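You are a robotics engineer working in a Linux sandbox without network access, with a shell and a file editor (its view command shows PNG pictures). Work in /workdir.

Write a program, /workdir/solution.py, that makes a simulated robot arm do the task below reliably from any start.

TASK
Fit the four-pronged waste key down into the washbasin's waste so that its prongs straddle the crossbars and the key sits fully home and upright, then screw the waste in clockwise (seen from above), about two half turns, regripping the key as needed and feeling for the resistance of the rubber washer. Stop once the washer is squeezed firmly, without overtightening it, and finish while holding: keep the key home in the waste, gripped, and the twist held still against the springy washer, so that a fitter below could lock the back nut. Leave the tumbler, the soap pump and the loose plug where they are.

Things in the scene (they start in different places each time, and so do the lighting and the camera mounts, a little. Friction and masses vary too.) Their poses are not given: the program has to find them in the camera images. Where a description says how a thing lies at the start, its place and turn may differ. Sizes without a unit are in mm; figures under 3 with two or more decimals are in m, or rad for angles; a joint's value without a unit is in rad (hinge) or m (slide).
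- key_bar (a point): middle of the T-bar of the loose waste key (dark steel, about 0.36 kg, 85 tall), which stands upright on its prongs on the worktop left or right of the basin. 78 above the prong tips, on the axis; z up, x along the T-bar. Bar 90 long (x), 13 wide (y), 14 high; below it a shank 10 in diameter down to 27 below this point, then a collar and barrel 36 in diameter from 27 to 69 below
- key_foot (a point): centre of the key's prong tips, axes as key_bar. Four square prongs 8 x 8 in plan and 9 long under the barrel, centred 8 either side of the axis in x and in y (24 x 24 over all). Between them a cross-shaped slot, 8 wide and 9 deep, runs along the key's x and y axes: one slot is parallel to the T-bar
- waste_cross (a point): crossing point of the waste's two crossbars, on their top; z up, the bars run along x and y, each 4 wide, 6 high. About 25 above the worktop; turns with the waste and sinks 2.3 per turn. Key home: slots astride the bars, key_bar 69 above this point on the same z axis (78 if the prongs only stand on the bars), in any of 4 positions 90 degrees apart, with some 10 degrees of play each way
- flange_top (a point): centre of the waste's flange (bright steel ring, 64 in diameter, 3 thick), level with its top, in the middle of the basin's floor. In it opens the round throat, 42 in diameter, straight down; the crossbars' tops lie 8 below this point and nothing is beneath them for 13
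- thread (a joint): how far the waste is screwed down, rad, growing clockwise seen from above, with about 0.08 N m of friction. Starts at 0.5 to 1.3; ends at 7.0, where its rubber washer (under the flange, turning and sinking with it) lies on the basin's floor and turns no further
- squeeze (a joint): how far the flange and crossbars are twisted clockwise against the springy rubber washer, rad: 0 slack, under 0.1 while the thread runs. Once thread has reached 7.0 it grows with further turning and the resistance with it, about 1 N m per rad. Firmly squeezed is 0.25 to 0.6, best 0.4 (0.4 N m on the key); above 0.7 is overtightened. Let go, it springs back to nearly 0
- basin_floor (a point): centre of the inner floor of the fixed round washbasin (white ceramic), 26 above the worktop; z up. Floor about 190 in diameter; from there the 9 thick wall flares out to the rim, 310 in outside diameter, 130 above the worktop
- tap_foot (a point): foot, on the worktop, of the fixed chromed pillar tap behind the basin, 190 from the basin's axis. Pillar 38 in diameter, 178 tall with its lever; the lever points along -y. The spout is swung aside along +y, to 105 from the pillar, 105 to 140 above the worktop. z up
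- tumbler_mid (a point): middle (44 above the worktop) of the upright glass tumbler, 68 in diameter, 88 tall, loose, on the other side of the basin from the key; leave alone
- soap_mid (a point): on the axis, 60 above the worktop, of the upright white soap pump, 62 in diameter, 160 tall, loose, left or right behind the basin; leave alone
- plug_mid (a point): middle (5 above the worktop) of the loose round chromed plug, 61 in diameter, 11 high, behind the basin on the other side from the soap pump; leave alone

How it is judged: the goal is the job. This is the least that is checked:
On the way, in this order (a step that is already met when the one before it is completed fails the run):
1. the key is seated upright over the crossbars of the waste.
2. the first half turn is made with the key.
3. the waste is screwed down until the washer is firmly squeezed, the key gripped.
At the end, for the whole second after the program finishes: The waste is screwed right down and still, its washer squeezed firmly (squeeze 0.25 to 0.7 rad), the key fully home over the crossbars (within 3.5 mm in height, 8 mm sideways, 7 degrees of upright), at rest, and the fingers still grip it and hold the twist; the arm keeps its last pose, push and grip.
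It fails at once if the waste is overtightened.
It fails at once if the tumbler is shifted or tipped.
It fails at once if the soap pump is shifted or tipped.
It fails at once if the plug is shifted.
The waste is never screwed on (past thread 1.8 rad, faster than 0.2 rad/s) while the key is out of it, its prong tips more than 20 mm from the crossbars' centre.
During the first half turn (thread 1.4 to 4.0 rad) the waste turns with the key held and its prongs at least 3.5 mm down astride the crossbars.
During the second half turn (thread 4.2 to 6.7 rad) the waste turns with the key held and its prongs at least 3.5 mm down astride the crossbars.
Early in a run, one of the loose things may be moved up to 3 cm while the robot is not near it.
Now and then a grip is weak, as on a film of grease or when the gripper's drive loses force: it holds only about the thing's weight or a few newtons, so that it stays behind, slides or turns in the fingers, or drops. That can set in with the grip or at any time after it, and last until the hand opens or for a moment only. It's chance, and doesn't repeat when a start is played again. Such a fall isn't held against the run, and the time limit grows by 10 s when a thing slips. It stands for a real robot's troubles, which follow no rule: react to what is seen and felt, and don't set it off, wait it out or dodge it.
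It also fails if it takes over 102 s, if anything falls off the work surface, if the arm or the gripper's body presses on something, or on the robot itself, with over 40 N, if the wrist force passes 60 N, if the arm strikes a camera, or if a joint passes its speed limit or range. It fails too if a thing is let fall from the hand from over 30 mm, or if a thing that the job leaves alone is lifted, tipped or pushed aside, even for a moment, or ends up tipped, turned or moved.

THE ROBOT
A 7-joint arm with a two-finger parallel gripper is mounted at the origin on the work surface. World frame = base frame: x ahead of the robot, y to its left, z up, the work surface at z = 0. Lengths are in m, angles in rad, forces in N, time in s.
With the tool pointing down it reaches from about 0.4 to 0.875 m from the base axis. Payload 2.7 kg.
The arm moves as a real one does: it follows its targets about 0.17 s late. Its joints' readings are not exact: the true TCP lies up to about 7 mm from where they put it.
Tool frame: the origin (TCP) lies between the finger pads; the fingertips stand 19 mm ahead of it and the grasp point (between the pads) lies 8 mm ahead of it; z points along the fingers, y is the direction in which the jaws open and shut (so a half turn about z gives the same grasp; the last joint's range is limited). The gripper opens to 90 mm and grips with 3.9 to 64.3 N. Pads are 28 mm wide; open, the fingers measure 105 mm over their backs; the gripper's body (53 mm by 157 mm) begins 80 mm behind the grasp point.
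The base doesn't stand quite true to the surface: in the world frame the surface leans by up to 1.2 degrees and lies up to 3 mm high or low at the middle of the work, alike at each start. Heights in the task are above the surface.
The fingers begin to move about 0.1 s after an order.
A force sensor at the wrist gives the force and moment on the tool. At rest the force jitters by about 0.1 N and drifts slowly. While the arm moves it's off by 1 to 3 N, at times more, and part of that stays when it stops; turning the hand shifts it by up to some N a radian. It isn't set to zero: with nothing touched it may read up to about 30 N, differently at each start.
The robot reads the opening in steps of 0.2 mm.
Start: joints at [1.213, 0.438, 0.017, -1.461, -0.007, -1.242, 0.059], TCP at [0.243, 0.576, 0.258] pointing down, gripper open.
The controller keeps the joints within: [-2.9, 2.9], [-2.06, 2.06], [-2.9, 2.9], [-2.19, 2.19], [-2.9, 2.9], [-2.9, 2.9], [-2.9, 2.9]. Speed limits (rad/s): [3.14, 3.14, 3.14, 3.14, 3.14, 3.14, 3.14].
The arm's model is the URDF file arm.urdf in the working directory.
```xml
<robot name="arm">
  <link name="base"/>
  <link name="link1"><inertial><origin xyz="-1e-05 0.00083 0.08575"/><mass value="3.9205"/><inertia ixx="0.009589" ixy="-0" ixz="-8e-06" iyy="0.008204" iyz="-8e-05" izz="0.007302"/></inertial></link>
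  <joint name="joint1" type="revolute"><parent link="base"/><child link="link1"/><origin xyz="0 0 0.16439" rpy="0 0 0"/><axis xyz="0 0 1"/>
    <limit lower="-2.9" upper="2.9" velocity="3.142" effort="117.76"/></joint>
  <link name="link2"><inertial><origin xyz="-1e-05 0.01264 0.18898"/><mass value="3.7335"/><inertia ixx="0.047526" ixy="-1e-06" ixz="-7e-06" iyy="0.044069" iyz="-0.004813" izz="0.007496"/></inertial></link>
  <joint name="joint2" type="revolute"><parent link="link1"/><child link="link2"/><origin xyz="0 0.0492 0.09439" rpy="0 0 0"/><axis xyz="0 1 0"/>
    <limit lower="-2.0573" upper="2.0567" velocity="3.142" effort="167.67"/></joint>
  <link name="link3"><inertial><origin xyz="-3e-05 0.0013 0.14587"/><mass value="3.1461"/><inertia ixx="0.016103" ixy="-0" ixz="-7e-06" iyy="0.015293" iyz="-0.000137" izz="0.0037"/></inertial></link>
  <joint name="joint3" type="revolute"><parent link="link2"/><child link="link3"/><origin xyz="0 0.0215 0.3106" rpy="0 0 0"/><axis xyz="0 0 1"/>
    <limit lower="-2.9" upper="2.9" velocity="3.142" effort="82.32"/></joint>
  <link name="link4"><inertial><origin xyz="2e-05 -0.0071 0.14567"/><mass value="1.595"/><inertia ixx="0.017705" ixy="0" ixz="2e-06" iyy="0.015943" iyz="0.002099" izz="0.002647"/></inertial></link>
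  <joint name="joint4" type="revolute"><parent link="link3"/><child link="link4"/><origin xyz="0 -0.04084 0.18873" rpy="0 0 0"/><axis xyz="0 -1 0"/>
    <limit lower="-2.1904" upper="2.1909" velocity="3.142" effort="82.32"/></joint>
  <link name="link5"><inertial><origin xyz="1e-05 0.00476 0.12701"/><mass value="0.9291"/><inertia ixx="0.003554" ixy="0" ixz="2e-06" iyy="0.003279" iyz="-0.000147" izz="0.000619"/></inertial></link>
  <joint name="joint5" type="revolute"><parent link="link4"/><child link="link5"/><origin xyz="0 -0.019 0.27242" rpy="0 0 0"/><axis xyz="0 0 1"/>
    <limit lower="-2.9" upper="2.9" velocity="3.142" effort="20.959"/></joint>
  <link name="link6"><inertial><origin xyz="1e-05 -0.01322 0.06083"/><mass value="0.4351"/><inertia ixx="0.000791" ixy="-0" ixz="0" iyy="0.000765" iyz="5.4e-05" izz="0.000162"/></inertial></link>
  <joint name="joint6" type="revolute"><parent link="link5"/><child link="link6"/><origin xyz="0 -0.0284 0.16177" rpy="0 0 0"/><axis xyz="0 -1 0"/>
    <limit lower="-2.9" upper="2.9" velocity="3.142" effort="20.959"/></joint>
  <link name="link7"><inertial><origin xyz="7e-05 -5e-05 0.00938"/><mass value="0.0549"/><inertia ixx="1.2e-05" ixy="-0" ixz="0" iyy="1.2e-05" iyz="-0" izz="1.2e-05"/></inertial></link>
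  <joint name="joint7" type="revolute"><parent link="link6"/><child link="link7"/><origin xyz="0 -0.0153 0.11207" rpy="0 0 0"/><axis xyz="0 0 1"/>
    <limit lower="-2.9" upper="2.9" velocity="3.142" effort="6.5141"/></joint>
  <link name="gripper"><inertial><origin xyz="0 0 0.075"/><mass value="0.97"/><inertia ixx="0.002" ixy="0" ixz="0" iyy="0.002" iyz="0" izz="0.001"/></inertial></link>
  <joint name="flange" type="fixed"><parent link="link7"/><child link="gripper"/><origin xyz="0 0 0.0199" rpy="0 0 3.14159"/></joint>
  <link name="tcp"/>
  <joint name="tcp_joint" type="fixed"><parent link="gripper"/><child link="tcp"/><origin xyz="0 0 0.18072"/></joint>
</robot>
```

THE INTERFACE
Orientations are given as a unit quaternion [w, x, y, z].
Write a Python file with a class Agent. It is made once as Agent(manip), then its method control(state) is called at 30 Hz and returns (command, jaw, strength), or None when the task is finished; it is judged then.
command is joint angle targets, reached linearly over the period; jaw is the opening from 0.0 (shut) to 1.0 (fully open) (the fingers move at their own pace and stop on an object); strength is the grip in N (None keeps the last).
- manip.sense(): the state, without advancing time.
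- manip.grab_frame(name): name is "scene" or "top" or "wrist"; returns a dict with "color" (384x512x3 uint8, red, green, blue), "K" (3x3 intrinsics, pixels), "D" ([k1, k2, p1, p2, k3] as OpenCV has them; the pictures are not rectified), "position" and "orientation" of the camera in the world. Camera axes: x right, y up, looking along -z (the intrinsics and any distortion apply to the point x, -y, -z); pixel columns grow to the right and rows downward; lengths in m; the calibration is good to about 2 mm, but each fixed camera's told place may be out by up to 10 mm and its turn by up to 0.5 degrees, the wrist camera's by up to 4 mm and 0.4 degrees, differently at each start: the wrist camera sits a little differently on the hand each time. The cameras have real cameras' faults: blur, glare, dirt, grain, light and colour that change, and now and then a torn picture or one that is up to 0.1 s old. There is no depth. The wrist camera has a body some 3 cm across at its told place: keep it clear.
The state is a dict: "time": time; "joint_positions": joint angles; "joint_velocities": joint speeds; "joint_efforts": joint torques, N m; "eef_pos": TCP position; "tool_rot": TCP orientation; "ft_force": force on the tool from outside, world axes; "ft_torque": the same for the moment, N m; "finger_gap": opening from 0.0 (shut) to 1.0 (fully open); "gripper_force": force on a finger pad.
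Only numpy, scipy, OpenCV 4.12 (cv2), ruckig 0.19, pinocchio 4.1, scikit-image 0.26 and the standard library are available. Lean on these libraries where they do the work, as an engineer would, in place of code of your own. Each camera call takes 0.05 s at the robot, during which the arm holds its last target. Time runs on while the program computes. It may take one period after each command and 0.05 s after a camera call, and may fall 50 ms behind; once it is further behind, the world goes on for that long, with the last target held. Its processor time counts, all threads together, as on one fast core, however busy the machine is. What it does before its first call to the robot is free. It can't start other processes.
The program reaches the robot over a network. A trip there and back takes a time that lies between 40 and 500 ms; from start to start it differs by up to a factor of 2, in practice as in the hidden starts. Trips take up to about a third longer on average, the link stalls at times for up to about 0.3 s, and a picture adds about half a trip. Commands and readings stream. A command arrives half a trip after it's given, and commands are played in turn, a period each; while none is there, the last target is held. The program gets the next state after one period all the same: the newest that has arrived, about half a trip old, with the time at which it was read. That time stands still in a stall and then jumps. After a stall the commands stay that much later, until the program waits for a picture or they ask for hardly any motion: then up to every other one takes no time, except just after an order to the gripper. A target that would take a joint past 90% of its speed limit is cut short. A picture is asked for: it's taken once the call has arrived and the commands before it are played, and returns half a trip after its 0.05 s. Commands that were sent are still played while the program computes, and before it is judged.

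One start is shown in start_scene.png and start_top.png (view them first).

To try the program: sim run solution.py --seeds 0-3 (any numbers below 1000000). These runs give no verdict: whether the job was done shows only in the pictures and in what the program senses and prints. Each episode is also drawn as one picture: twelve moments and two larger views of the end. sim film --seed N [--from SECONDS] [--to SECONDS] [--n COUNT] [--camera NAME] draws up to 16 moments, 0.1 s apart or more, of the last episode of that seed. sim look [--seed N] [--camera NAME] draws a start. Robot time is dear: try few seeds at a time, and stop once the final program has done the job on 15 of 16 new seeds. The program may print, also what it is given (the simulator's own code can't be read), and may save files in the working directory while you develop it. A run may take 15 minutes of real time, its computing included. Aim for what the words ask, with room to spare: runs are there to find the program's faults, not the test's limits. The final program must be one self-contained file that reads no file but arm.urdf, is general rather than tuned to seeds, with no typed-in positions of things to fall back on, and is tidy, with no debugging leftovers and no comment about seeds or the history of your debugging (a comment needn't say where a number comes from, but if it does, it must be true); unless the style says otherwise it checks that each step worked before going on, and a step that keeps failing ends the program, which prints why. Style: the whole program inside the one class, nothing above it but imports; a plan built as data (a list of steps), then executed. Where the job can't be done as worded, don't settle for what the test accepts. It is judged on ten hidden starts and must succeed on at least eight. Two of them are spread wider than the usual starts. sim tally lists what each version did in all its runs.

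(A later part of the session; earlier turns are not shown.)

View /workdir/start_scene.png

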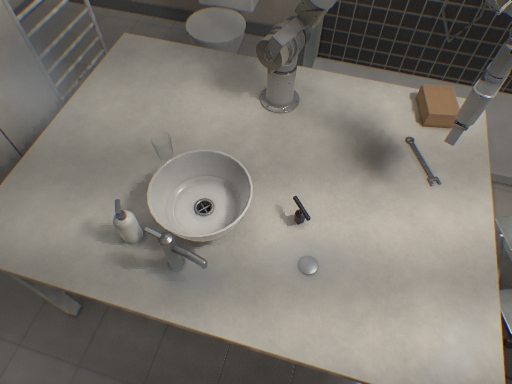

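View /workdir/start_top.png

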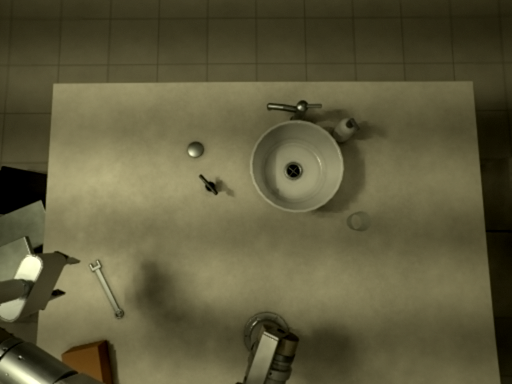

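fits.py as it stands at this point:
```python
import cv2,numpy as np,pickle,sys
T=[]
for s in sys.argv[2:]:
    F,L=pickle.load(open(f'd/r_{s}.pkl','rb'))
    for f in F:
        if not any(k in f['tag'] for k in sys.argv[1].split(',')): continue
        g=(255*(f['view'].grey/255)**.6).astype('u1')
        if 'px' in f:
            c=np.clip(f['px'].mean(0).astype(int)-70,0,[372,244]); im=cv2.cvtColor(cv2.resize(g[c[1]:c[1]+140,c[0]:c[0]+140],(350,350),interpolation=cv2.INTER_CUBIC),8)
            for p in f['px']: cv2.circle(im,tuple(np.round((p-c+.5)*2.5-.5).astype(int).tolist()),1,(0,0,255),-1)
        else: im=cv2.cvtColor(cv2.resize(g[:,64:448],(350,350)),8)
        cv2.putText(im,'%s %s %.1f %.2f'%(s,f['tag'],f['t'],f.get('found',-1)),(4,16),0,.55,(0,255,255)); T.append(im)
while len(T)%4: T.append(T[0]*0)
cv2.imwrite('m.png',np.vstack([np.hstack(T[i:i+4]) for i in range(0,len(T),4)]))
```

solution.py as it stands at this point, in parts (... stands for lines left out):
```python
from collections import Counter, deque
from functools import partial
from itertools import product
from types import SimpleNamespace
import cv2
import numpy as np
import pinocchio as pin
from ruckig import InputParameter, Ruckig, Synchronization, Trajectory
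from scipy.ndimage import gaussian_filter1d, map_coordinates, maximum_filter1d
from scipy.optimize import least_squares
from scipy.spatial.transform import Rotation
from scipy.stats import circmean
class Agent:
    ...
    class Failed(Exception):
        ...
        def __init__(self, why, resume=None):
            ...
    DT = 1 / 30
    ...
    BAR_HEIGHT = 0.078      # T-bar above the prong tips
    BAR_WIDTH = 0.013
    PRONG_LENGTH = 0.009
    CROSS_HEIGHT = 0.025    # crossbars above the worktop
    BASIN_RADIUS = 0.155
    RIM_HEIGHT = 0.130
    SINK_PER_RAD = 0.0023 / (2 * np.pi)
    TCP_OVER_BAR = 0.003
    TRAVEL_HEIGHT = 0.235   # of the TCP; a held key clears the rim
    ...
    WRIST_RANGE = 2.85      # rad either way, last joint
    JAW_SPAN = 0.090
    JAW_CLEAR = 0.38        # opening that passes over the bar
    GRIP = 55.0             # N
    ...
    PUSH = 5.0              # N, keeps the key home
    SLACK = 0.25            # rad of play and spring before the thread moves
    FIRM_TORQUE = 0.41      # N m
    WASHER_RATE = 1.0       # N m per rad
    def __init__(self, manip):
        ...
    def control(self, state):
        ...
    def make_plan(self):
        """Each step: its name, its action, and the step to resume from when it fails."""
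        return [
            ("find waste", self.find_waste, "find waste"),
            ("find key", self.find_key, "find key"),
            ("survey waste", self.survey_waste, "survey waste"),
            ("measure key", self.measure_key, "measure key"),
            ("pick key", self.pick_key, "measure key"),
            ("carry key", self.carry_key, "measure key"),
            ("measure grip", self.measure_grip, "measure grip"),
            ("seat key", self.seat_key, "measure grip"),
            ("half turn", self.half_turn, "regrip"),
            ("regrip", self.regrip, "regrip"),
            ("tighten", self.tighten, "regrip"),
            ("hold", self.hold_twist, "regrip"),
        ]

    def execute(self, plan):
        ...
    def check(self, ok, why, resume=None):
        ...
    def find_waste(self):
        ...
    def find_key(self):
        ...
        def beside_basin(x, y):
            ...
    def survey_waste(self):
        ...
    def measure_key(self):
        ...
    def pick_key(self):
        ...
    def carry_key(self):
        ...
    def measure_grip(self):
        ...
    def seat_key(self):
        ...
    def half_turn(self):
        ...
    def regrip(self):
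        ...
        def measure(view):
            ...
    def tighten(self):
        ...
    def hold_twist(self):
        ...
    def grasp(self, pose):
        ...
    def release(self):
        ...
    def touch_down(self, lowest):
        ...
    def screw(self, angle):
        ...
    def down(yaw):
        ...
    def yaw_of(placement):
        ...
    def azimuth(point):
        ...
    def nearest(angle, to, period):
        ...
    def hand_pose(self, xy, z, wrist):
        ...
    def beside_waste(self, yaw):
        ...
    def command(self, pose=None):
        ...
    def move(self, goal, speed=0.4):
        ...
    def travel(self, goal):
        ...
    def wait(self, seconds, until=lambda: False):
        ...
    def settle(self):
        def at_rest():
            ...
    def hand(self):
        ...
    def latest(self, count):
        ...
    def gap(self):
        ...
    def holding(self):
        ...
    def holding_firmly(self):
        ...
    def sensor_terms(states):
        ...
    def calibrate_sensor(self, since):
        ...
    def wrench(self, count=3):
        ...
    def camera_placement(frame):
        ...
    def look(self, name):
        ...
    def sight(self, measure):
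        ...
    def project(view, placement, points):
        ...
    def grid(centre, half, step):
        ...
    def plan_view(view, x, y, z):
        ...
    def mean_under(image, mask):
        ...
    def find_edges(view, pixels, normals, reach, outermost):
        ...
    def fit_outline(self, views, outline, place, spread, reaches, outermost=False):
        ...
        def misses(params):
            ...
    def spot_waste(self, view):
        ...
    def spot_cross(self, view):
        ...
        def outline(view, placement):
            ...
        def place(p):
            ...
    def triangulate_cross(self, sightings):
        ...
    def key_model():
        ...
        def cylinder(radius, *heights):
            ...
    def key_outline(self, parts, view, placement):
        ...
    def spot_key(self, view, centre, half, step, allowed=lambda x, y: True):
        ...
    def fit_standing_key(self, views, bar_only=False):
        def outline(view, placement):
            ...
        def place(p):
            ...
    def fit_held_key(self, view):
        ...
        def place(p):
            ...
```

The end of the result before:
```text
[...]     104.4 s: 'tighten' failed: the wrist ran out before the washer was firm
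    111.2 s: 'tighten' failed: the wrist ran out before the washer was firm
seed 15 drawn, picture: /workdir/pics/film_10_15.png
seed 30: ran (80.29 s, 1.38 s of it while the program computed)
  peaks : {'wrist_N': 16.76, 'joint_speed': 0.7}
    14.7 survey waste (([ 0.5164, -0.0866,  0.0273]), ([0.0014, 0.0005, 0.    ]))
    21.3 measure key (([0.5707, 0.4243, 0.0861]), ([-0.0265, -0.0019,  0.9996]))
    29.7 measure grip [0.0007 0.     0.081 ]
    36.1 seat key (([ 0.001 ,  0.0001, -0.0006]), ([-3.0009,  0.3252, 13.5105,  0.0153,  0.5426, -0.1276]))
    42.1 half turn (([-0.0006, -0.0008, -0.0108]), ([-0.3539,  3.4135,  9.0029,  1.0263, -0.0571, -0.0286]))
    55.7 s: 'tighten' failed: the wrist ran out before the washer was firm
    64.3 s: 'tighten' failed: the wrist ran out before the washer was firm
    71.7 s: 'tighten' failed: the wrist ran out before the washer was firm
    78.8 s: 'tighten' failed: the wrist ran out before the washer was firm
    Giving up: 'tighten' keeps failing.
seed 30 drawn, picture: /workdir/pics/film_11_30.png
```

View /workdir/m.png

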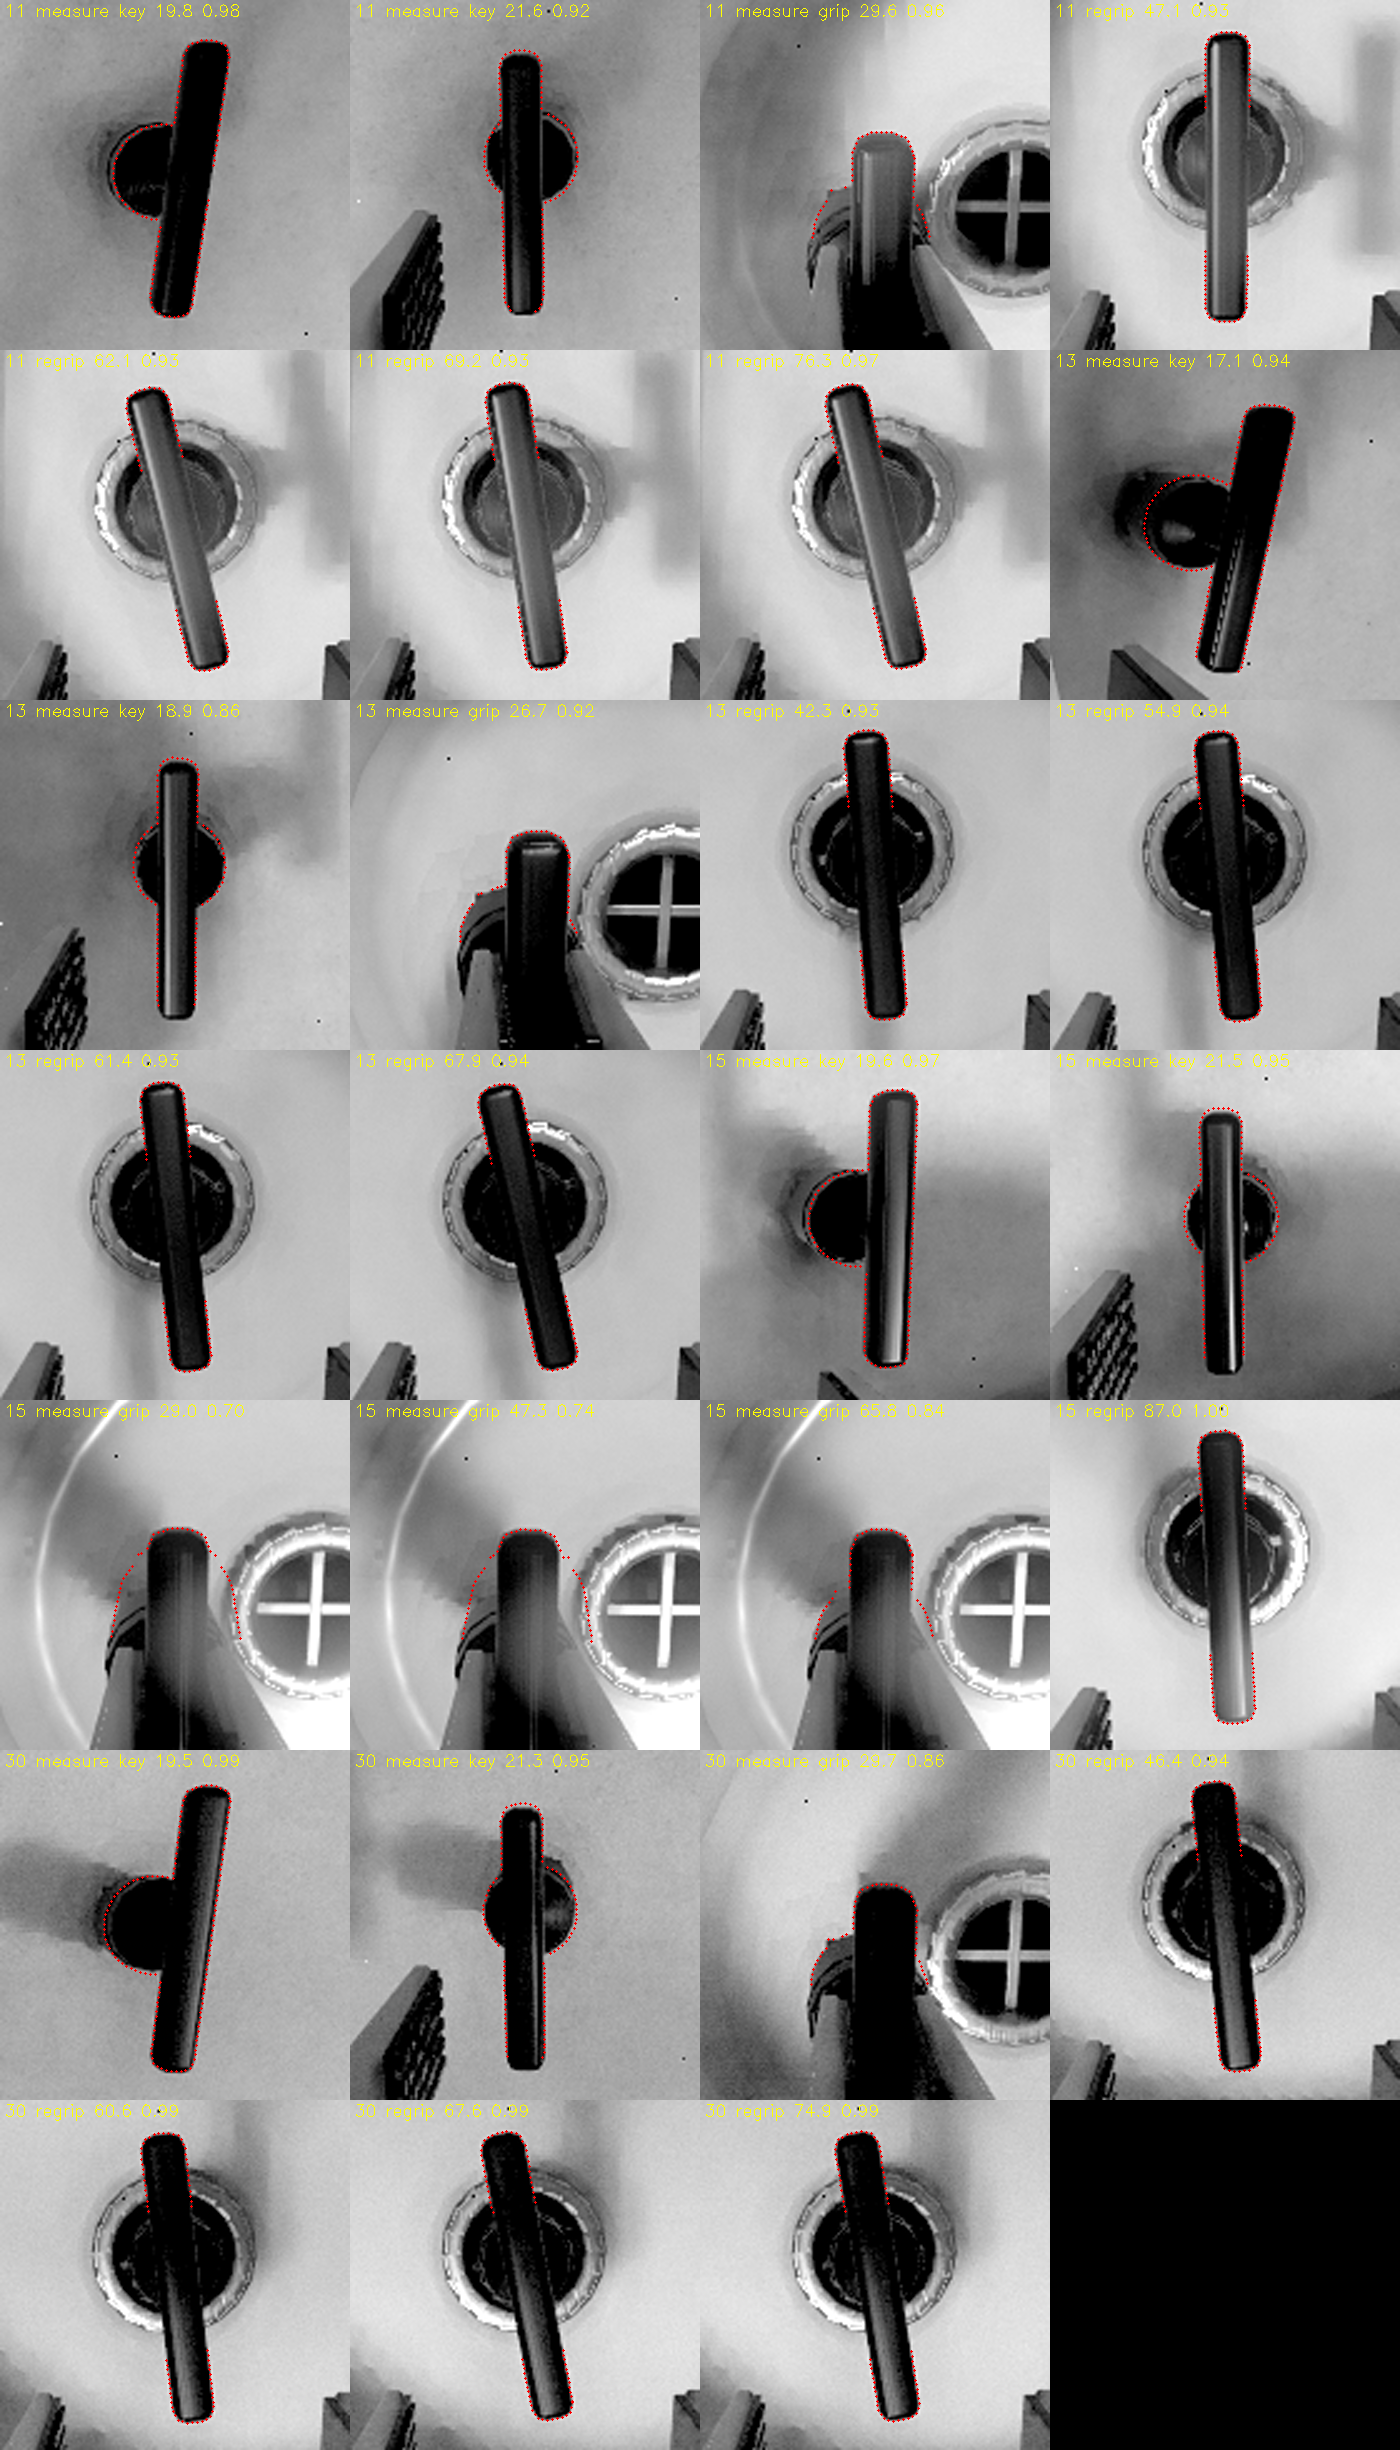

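```bash
cd /workdir; python3 plot.py d/r_11.pkl 49 81 m1.png; python3 plot.py d/r_30.pkl 0 66 m2.png; python3 plot.py d/r_15.pkl 22 100 m3.png
```

View /workdir/m1.png

View /workdir/m2.png

View /workdir/m3.png

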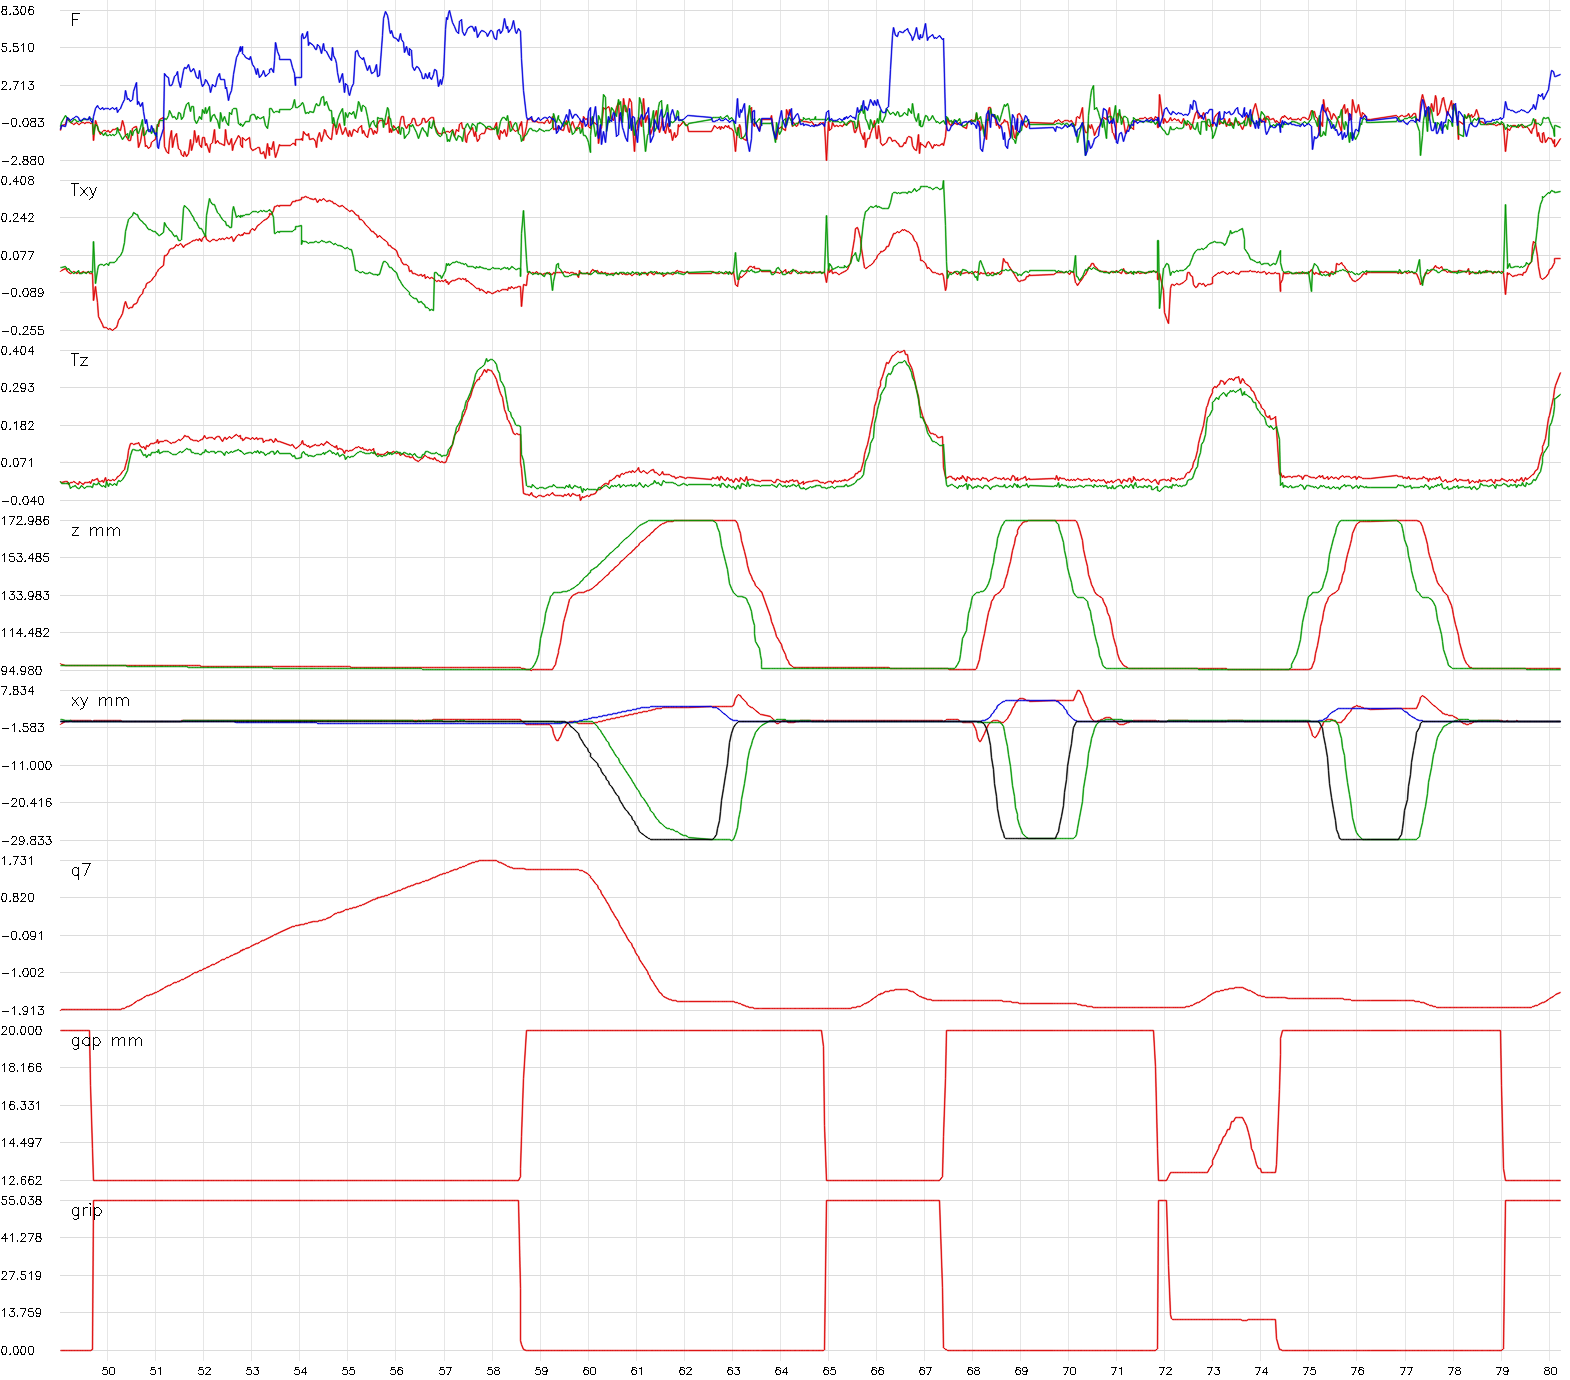

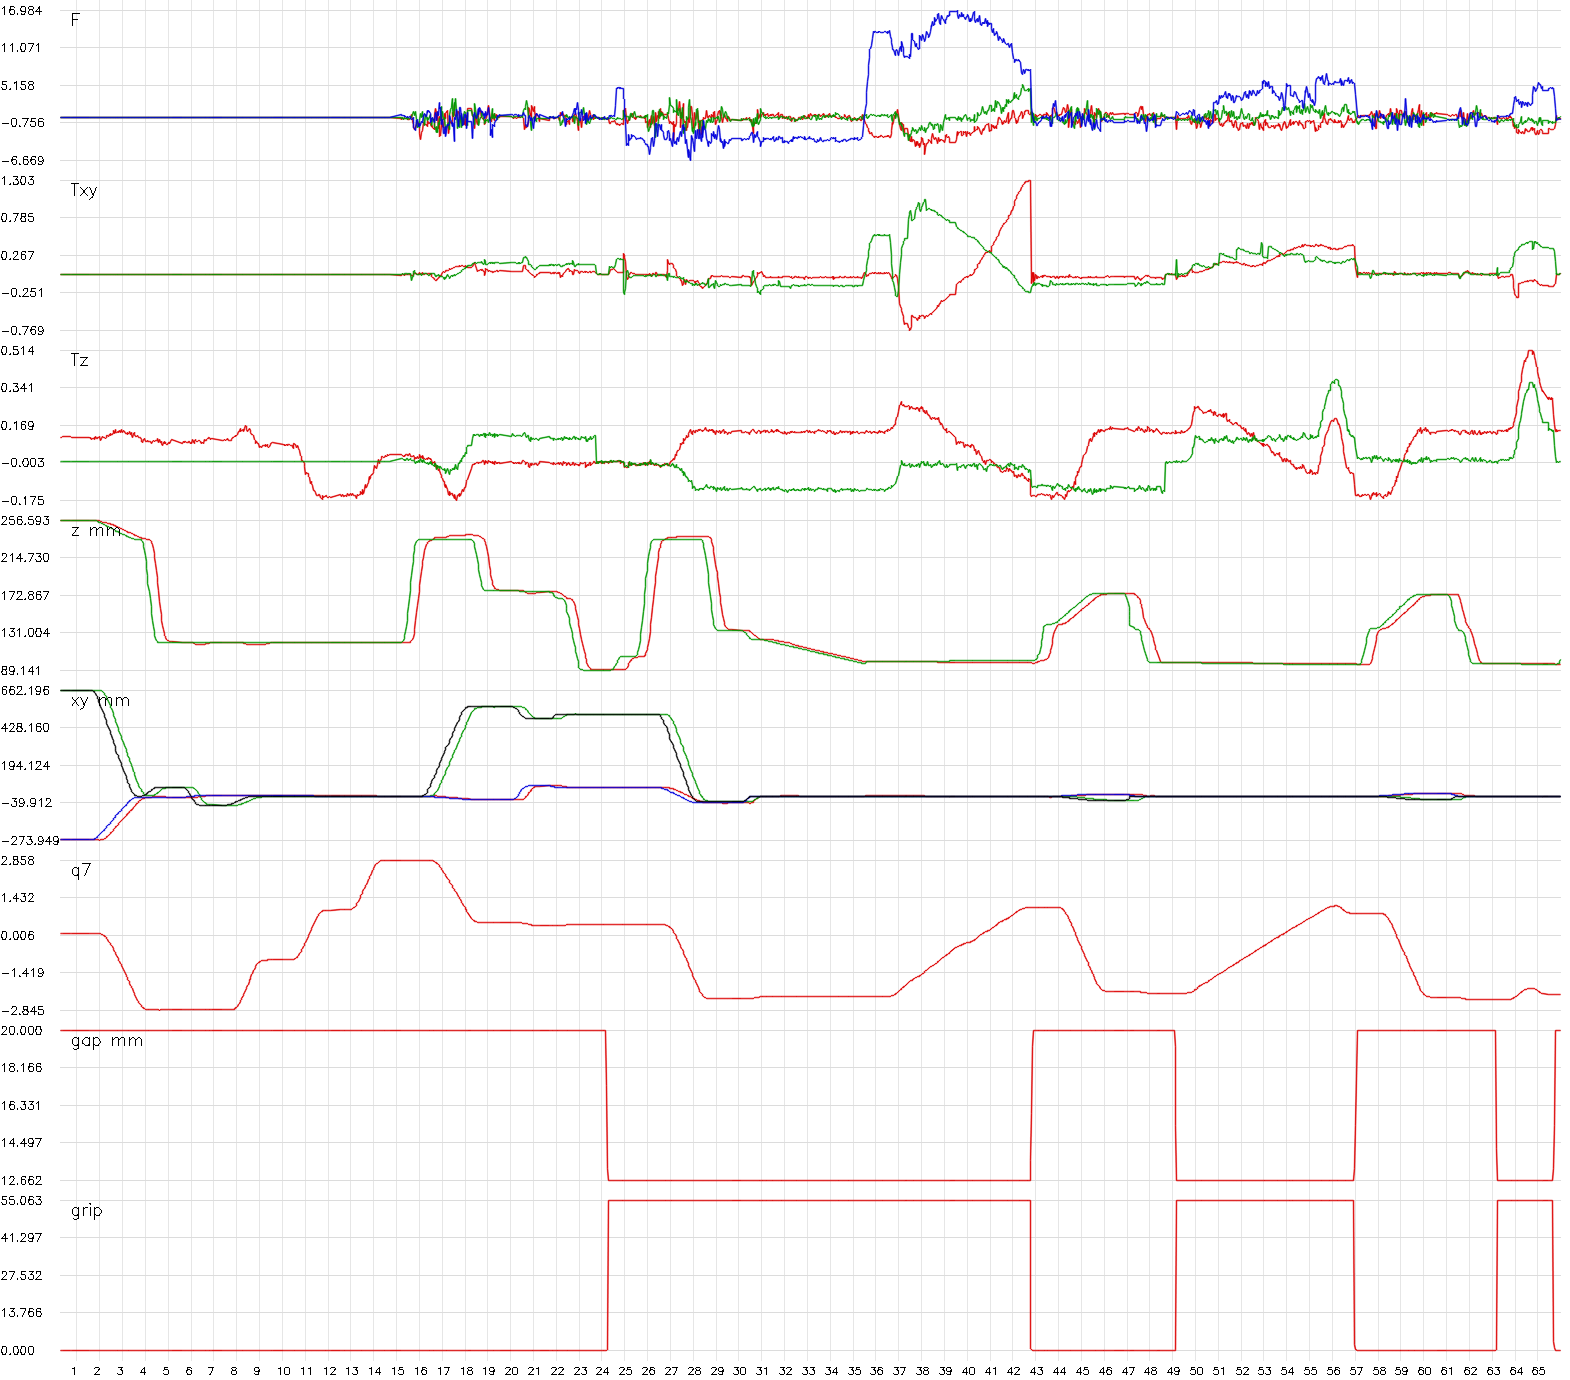

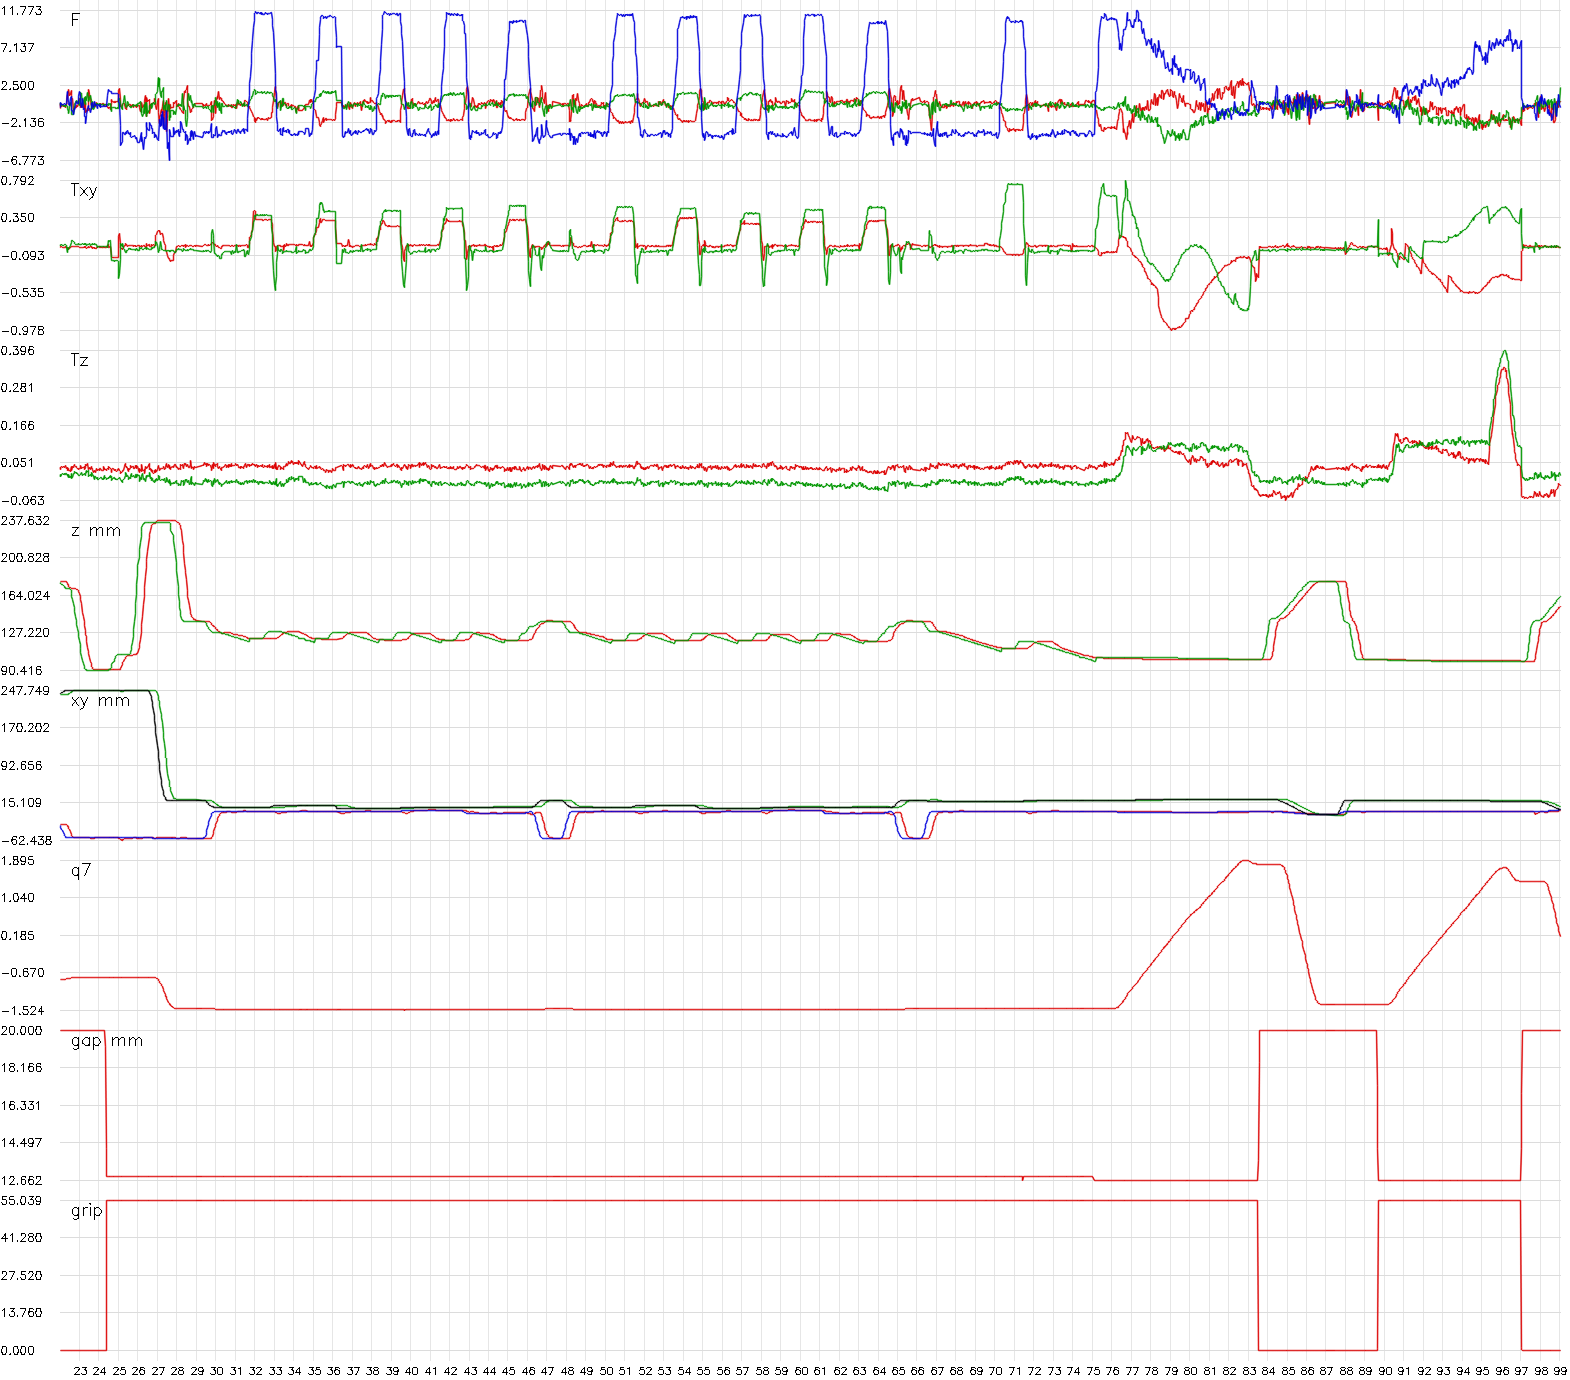

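```bash
cd /workdir; python3 - <<'E'
import pickle,numpy as np
np.set_printoptions(precision=3,suppress=True)
for s in (30,13,11):
    F,L=pickle.load(open(f'd/r_{s}.pkl','rb'))
    g=lambda tag:[l[1] for l in L if l[0]==tag and l[1]['time']>7]
    for name,f in (('q7',lambda q:q[6]),('yaw',lambda q:q[0]-q[6])):
      for lin in (1,0):
        def T(S):
            a=np.array([f(x['joint_positions']) for x in S]); return np.array([np.r_[x['ft_force'],x['ft_torque']] for x in S]),np.c_[a*0+1,a*lin,np.sin(a),np.cos(a)]
        r,t=T(g('survey waste')); b=np.linalg.lstsq(t,r,rcond=None)[0]; r2,t2=T(g('measure key')[-40:])
        print(s,name,lin,(r-t@b).std(0)[3:],(r2-t2@b).mean(0))
    print([np.round(1e3*(f['pl'].translation-f['cross']-(0,0,.069)),1) for f in F if f['tag']=='regrip'])
E
sed -n 55,300p solution.py
```

```text
30 q7 1 [0.007 0.007 0.009] [0.105 0.199 0.109 0.032 0.146 0.115]
30 q7 0 [0.007 0.009 0.009] [0.061 0.219 0.118 0.032 0.148 0.115]
30 yaw 1 [0.007 0.007 0.009] [ 0.271  0.273 -0.004  0.002 -0.001 -0.004]
30 yaw 0 [0.008 0.007 0.009] [ 0.313  0.253 -0.011  0.003 -0.001 -0.004]
[array([-1.8, -0.4,  0.7]), array([-1.5, -0.4, -0.4]), array([-1.7, -0.2,  0.1]), array([-1.6, -0.3, -0.3])]
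13 q7 1 [0.007 0.005 0.007] [ 0.32  -0.127 -0.219  0.021 -0.016  0.038]
13 q7 0 [0.007 0.005 0.008] [ 0.317 -0.098 -0.214  0.022 -0.016  0.038]
13 yaw 1 [0.006 0.005 0.007] [ 0.127 -0.126 -0.152 -0.001 -0.006 -0.002]
13 yaw 0 [0.007 0.005 0.007] [ 0.13  -0.141 -0.155 -0.002 -0.006 -0.001]
[array([-1.8, -0.4,  0.4]), array([-1.8, -0.7, -0.3]), array([-1.7, -0.7, -0.7]), array([-1.8, -0.5, -0.2])]
11 q7 1 [0.006 0.006 0.006] [ 0.187 -0.225  0.104 -0.003 -0.014 -0.008]
11 q7 0 [0.006 0.006 0.006] [ 0.192 -0.217  0.106 -0.003 -0.014 -0.008]
11 yaw 1 [0.006 0.006 0.006] [-0.038 -0.052  0.097  0.004  0.005  0.002]
11 yaw 0 [0.006 0.006 0.006] [-0.029 -0.041  0.101  0.005  0.005  0.001]
[array([-2. , -0.3,  1. ]), array([-2. , -0.3, -0.6]), array([-1.8, -0.2, -0.4]), array([-1.9, -0.1, -0.4])]
    def __init__(self, manip):
        cv2.setNumThreads(1)
        self.manip = manip
        self.model = pin.buildModelFromUrdf("arm.urdf")
        self.data = self.model.createData()
        self.tcp = self.model.getFrameId("tcp")
        self.shape = self.key_model()

        self.state = manip.sense()
        self.history = deque(maxlen=900)
        self.q = np.array(self.state["joint_positions"])
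        hand = self.hand()
        self.pose = np.r_[hand.translation, self.yaw_of(hand)]
        self.jaw = self.JAW_CLEAR

        self.mount = hand.actInv(self.camera_placement(manip.grab_frame("wrist")))
        self.camera_shift = np.zeros(3)  # correction of the wrist camera's place, tool frame
        self.bias = None                 # force sensor's offset against the wrist angle
        self.cross = None                # crossing point of the crossbars
        self.cross_yaw = None
        self.key = None                  # pose of the free key's bar
        self.foot = None                 # prong tips of the held key, tool frame
        self.home_height = None          # of the TCP while it holds the key home
        self.turned = 0.0

        self.program = self.execute(self.make_plan())

    def control(self, state):
        self.state = state
        if not self.history or state["time"] > self.history[-1]["time"]:
            self.history.append(state)
        return next(self.program, None)

    # ------------------------------------------------------------------ plan

    def make_plan(self):
        """Each step: its name, its action, and the step to resume from when it fails."""
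        return [
            ("find waste", self.find_waste, "find waste"),
            ("find key", self.find_key, "find key"),
            ("survey waste", self.survey_waste, "survey waste"),
            ("measure key", self.measure_key, "measure key"),
            ("pick key", self.pick_key, "measure key"),
            ("carry key", self.carry_key, "measure key"),
            ("measure grip", self.measure_grip, "measure grip"),
            ("seat key", self.seat_key, "measure grip"),
            ("half turn", self.half_turn, "regrip"),
            ("regrip", self.regrip, "regrip"),
            ("tighten", self.tighten, "regrip"),
            ("hold", self.hold_twist, "regrip"),
        ]

    def execute(self, plan):
        names = [name for name, _, _ in plan]
        failures = Counter()
        index = 0
        while index < len(plan):
            name, action, resume = plan[index]
            try:
                yield from action()
                index += 1
            except self.Failed as failure:
                failures[name] += 1
                print(f"{self.state['time']:.1f} s: '{name}' failed: {failure}")
                if failures[name] >= 4:
                    print(f"Giving up: '{name}' keeps failing.")
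                    return
                index = names.index(failure.resume or resume)
        print(f"Done: turned {self.turned:.2f} rad, holding {self.wrench()[5]:.2f} N m.")

    def check(self, ok, why, resume=None):
        if not ok:
            raise self.Failed(why, resume)

    # ----------------------------------------------------------------- steps

    def find_waste(self):
        yield from self.wait(0.1)
        self.cross = np.r_[self.spot_waste(self.look("top")), self.CROSS_HEIGHT]

    def find_key(self):
        yield from self.wait(0.1)

        def beside_basin(x, y):
            dx, dy = x - self.cross[0], y - self.cross[1]
            return (np.hypot(dx, dy) > self.BASIN_RADIUS) & (np.abs(dy) > dx)

        self.key = self.spot_key(self.look("top"), (0.52, 0, self.BAR_HEIGHT), (0.28, 0.58), 0.003, beside_basin)

    def survey_waste(self):
        """Looks at the crossbars from all round, which also calibrates camera and force sensor."""
        yield from self.travel(self.hand_pose(self.cross[:2], self.TRAVEL_HEIGHT, -self.WRIST_RANGE))
        stations = [(0.055, -1), (-0.055, -1), (0, -1 / 3), (0, 1 / 3), (0, 1)]
        sightings = []
        for aside, turn in stations:
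            yield from self.move(self.hand_pose(self.cross[:2] + (0, aside), 0.12, turn * self.WRIST_RANGE))
            yield from self.settle()
            sightings.append(self.sight(self.spot_cross))
            self.cross[:2] = np.mean([s.point[:2] for s in sightings], axis=0)
        self.triangulate_cross(sightings)
        self.calibrate_sensor(since=sightings[1].time)

    def measure_key(self):
        self.jaw = 1.0
        yaw = self.nearest(self.yaw_of(self.key), self.azimuth(self.key.translation) + 0.6, np.pi)
        yield from self.travel(np.r_[self.key.translation + (0, 0, 0.10) - self.down(yaw) @ (0.02, 0.07, 0), yaw])
        yield from self.settle()
        first = self.look("wrist")
        self.key = self.spot_key(first, self.key.translation, (0.11, 0.11), 0.002)
        self.key = self.fit_standing_key([first])

        yaw = self.nearest(self.yaw_of(self.key), yaw, np.pi)
        yield from self.move(np.r_[self.key.translation + (0, 0, 0.09) + self.down(yaw) @ (0, 0.03, 0), yaw])
        yield from self.settle()
        self.key = self.sight(lambda view: self.fit_standing_key([first, view]))

    def pick_key(self):
        yaw = self.nearest(self.yaw_of(self.key), self.pose[3], np.pi)
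        grasp = np.r_[self.key.translation + (0, 0, self.TCP_OVER_BAR), yaw]
        self.jaw = self.JAW_CLEAR
        yield from self.move(grasp + (0, 0, 0.08, 0))
        yield from self.grasp(grasp)
        yield from self.move(grasp + (0, 0, 0.015, 0), speed=0.05)
        yield from self.settle()
        weight = -self.wrench(5)[2]
        if not self.holding_firmly() or weight < 1.5:
            yield from self.move(grasp + (0, 0, 0.001, 0), speed=0.03)
            yield from self.release()
            raise self.Failed("the key did not come up with the hand")

    def carry_key(self):
        yaw = self.nearest(self.cross_yaw, self.azimuth(self.cross) + self.WRIST_RANGE - np.pi / 4, np.pi / 2)
        yield from self.travel(self.beside_waste(yaw))
        self.check(self.holding(), "the key was lost on the way")

    def measure_grip(self):
        """Finds the prong tips in the hand, against the plain floor of the basin."""
        yield from self.move(self.beside_waste(self.pose[3]))
        yield from self.settle()
        self.foot = self.sight(self.fit_held_key)

    def seat_key(self):
        """Lowers the key until it stops; only astride the bars does it get down far enough."""
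        yaw = self.pose[3]
        home = self.cross - (0, 0, self.PRONG_LENGTH) - self.down(yaw) @ self.foot
        height = home[2] + 0.024
        for offset in 0.0025 * np.array([(0, 0), (1, 0), (-1, 0), (0, 1), (0, -1)]):
            yield from self.move(np.r_[home[:2] + self.down(yaw)[:2, :2] @ offset, height, yaw])
            yield from self.wait(0.3)
            yield from self.touch_down(lowest=home[2] - 0.008)
            self.home_height = self.state["eef_pos"][2]
            short = self.home_height - home[2]
            if short < self.PRONG_LENGTH / 2:
                return
            height = self.home_height + 0.007
            yield from self.move(np.r_[self.pose[:2], height, yaw], speed=0.03)
        yield from self.move(np.r_[home + (0, 0, 0.03), yaw], speed=0.05)
        raise self.Failed(f"the key stops {short * 1000:.0f} mm short of home")

    def half_turn(self):
        yield from self.screw(np.pi + self.SLACK)

    def regrip(self):
        """Leaves the key standing in the waste and takes it again with the wrist wound back."""
        if self.jaw == 0:
            yield from self.move(self.pose + (0, 0, 0, np.clip(self.wrench()[5] / self.WASHER_RATE, 0, 0.5)))
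            yield from self.wait(0.2)
            yield from self.release()
        self.jaw = 0.7
        bar = np.r_[self.cross[:2], self.home_height - self.TCP_OVER_BAR]
        wound_back = self.azimuth(self.cross) + self.WRIST_RANGE - np.pi / 2
        yaw = self.nearest(self.pose[3], wound_back, np.pi)
        yield from self.move(np.r_[bar - self.down(yaw) @ (0.03, 0, 0.08), yaw])
        yield from self.settle()

        def measure(view):
            self.key = self.spot_key(view, bar, (0.08, 0.08), 0.002, lambda x, y: np.hypot(x - bar[0], y - bar[1]) < 0.008)
            return self.fit_standing_key([view], bar_only=True)

        self.key = self.sight(measure)
        yaw = self.nearest(self.yaw_of(self.key), wound_back, np.pi)
        self.jaw = self.JAW_CLEAR
        yield from self.move(np.r_[bar + (0, 0, 0.04), yaw])
        yield from self.grasp(np.r_[bar[:2], self.home_height, yaw])
        self.check(self.holding_firmly(), "the grip on the key is not firm")
        self.foot[:2] = 0

    def tighten(self):
        yield from self.screw(self.WRIST_RANGE - self.q[6])
        self.check(self.wrench()[5] > self.FIRM_TORQUE - 0.06, "the wrist ran out before the washer was firm")

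    def hold_twist(self):
        yield from self.wait(0.5)
        torque = self.wrench(8)[5]
        self.check(self.holding(), "the key slipped in the fingers")
        self.check(abs(torque - self.FIRM_TORQUE) < 0.1, f"the twist settled at {torque:.2f} N m")

    # ------------------------------------------------------- contact actions

    def grasp(self, pose):
        yield from self.move(pose, speed=0.12)
        yield from self.settle()
        self.bias[0] += self.wrench(4)
        self.jaw = 0.0
        yield from self.wait(1.5, until=self.holding_firmly)
        yield from self.wait(0.1)

    def release(self):
        self.jaw = self.JAW_CLEAR
        yield from self.wait(1.5, until=lambda: self.state["finger_gap"] > 0.8 * self.JAW_CLEAR)
        yield from self.move(self.pose + (0, 0, 0.04, 0))

    def touch_down(self, lowest):
        """Lowers the held key until something bears it and goes on bearing it."""
        while True:
            while self.wrench(2)[2] < 1.5:
                self.check(self.holding(), "the key slipped in the fingers")
                self.check(self.pose[2] > lowest, "the key met nothing")
                yield self.command(self.pose - (0, 0, 0.006 * self.DT, 0))
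            yield self.command(np.r_[self.pose[:2], self.state["eef_pos"][2] - 0.0005, self.pose[3]])
            yield from self.wait(0.6)
            if self.wrench()[2] > 0:
                return

    def screw(self, angle):
        """Turns clockwise by `angle` or until the washer is firm, giving way to side forces.

        The target never leads the wrist's reading by more than the twist that the washer
        still lacks, so late readings cannot overtighten it.
        """
        end = self.pose[3] - angle
        axis = self.pose[:3] + self.down(self.pose[3]) @ self.foot
        speed, still = 0.0, 0
        while still < 6:
            self.check(self.holding(), "the key slipped in the fingers")
            wrench = self.wrench()
            self.check(np.linalg.norm(wrench[:3]) < 35, "the key binds")
            lead = self.q[6] - np.mean([s["joint_positions"][6] for s in self.latest(3)])
            lacking = (self.FIRM_TORQUE - wrench[5]) / self.WASHER_RATE - lead
            room = min(lacking, self.pose[3] - end)
            speed = np.clip(8 * room, -0.1, min(0.8, speed + 2 * self.DT))
            still = still + 1 if abs(room) < 0.02 else 0

            side = wrench[:2] - np.clip(wrench[:2], -1, 1)
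            axis[:2] += np.clip(2e-4 * side, -0.002, 0.002) * self.DT
            axis[2] += (6e-5 * (wrench[2] - self.PUSH) - self.SINK_PER_RAD * speed) * self.DT
```

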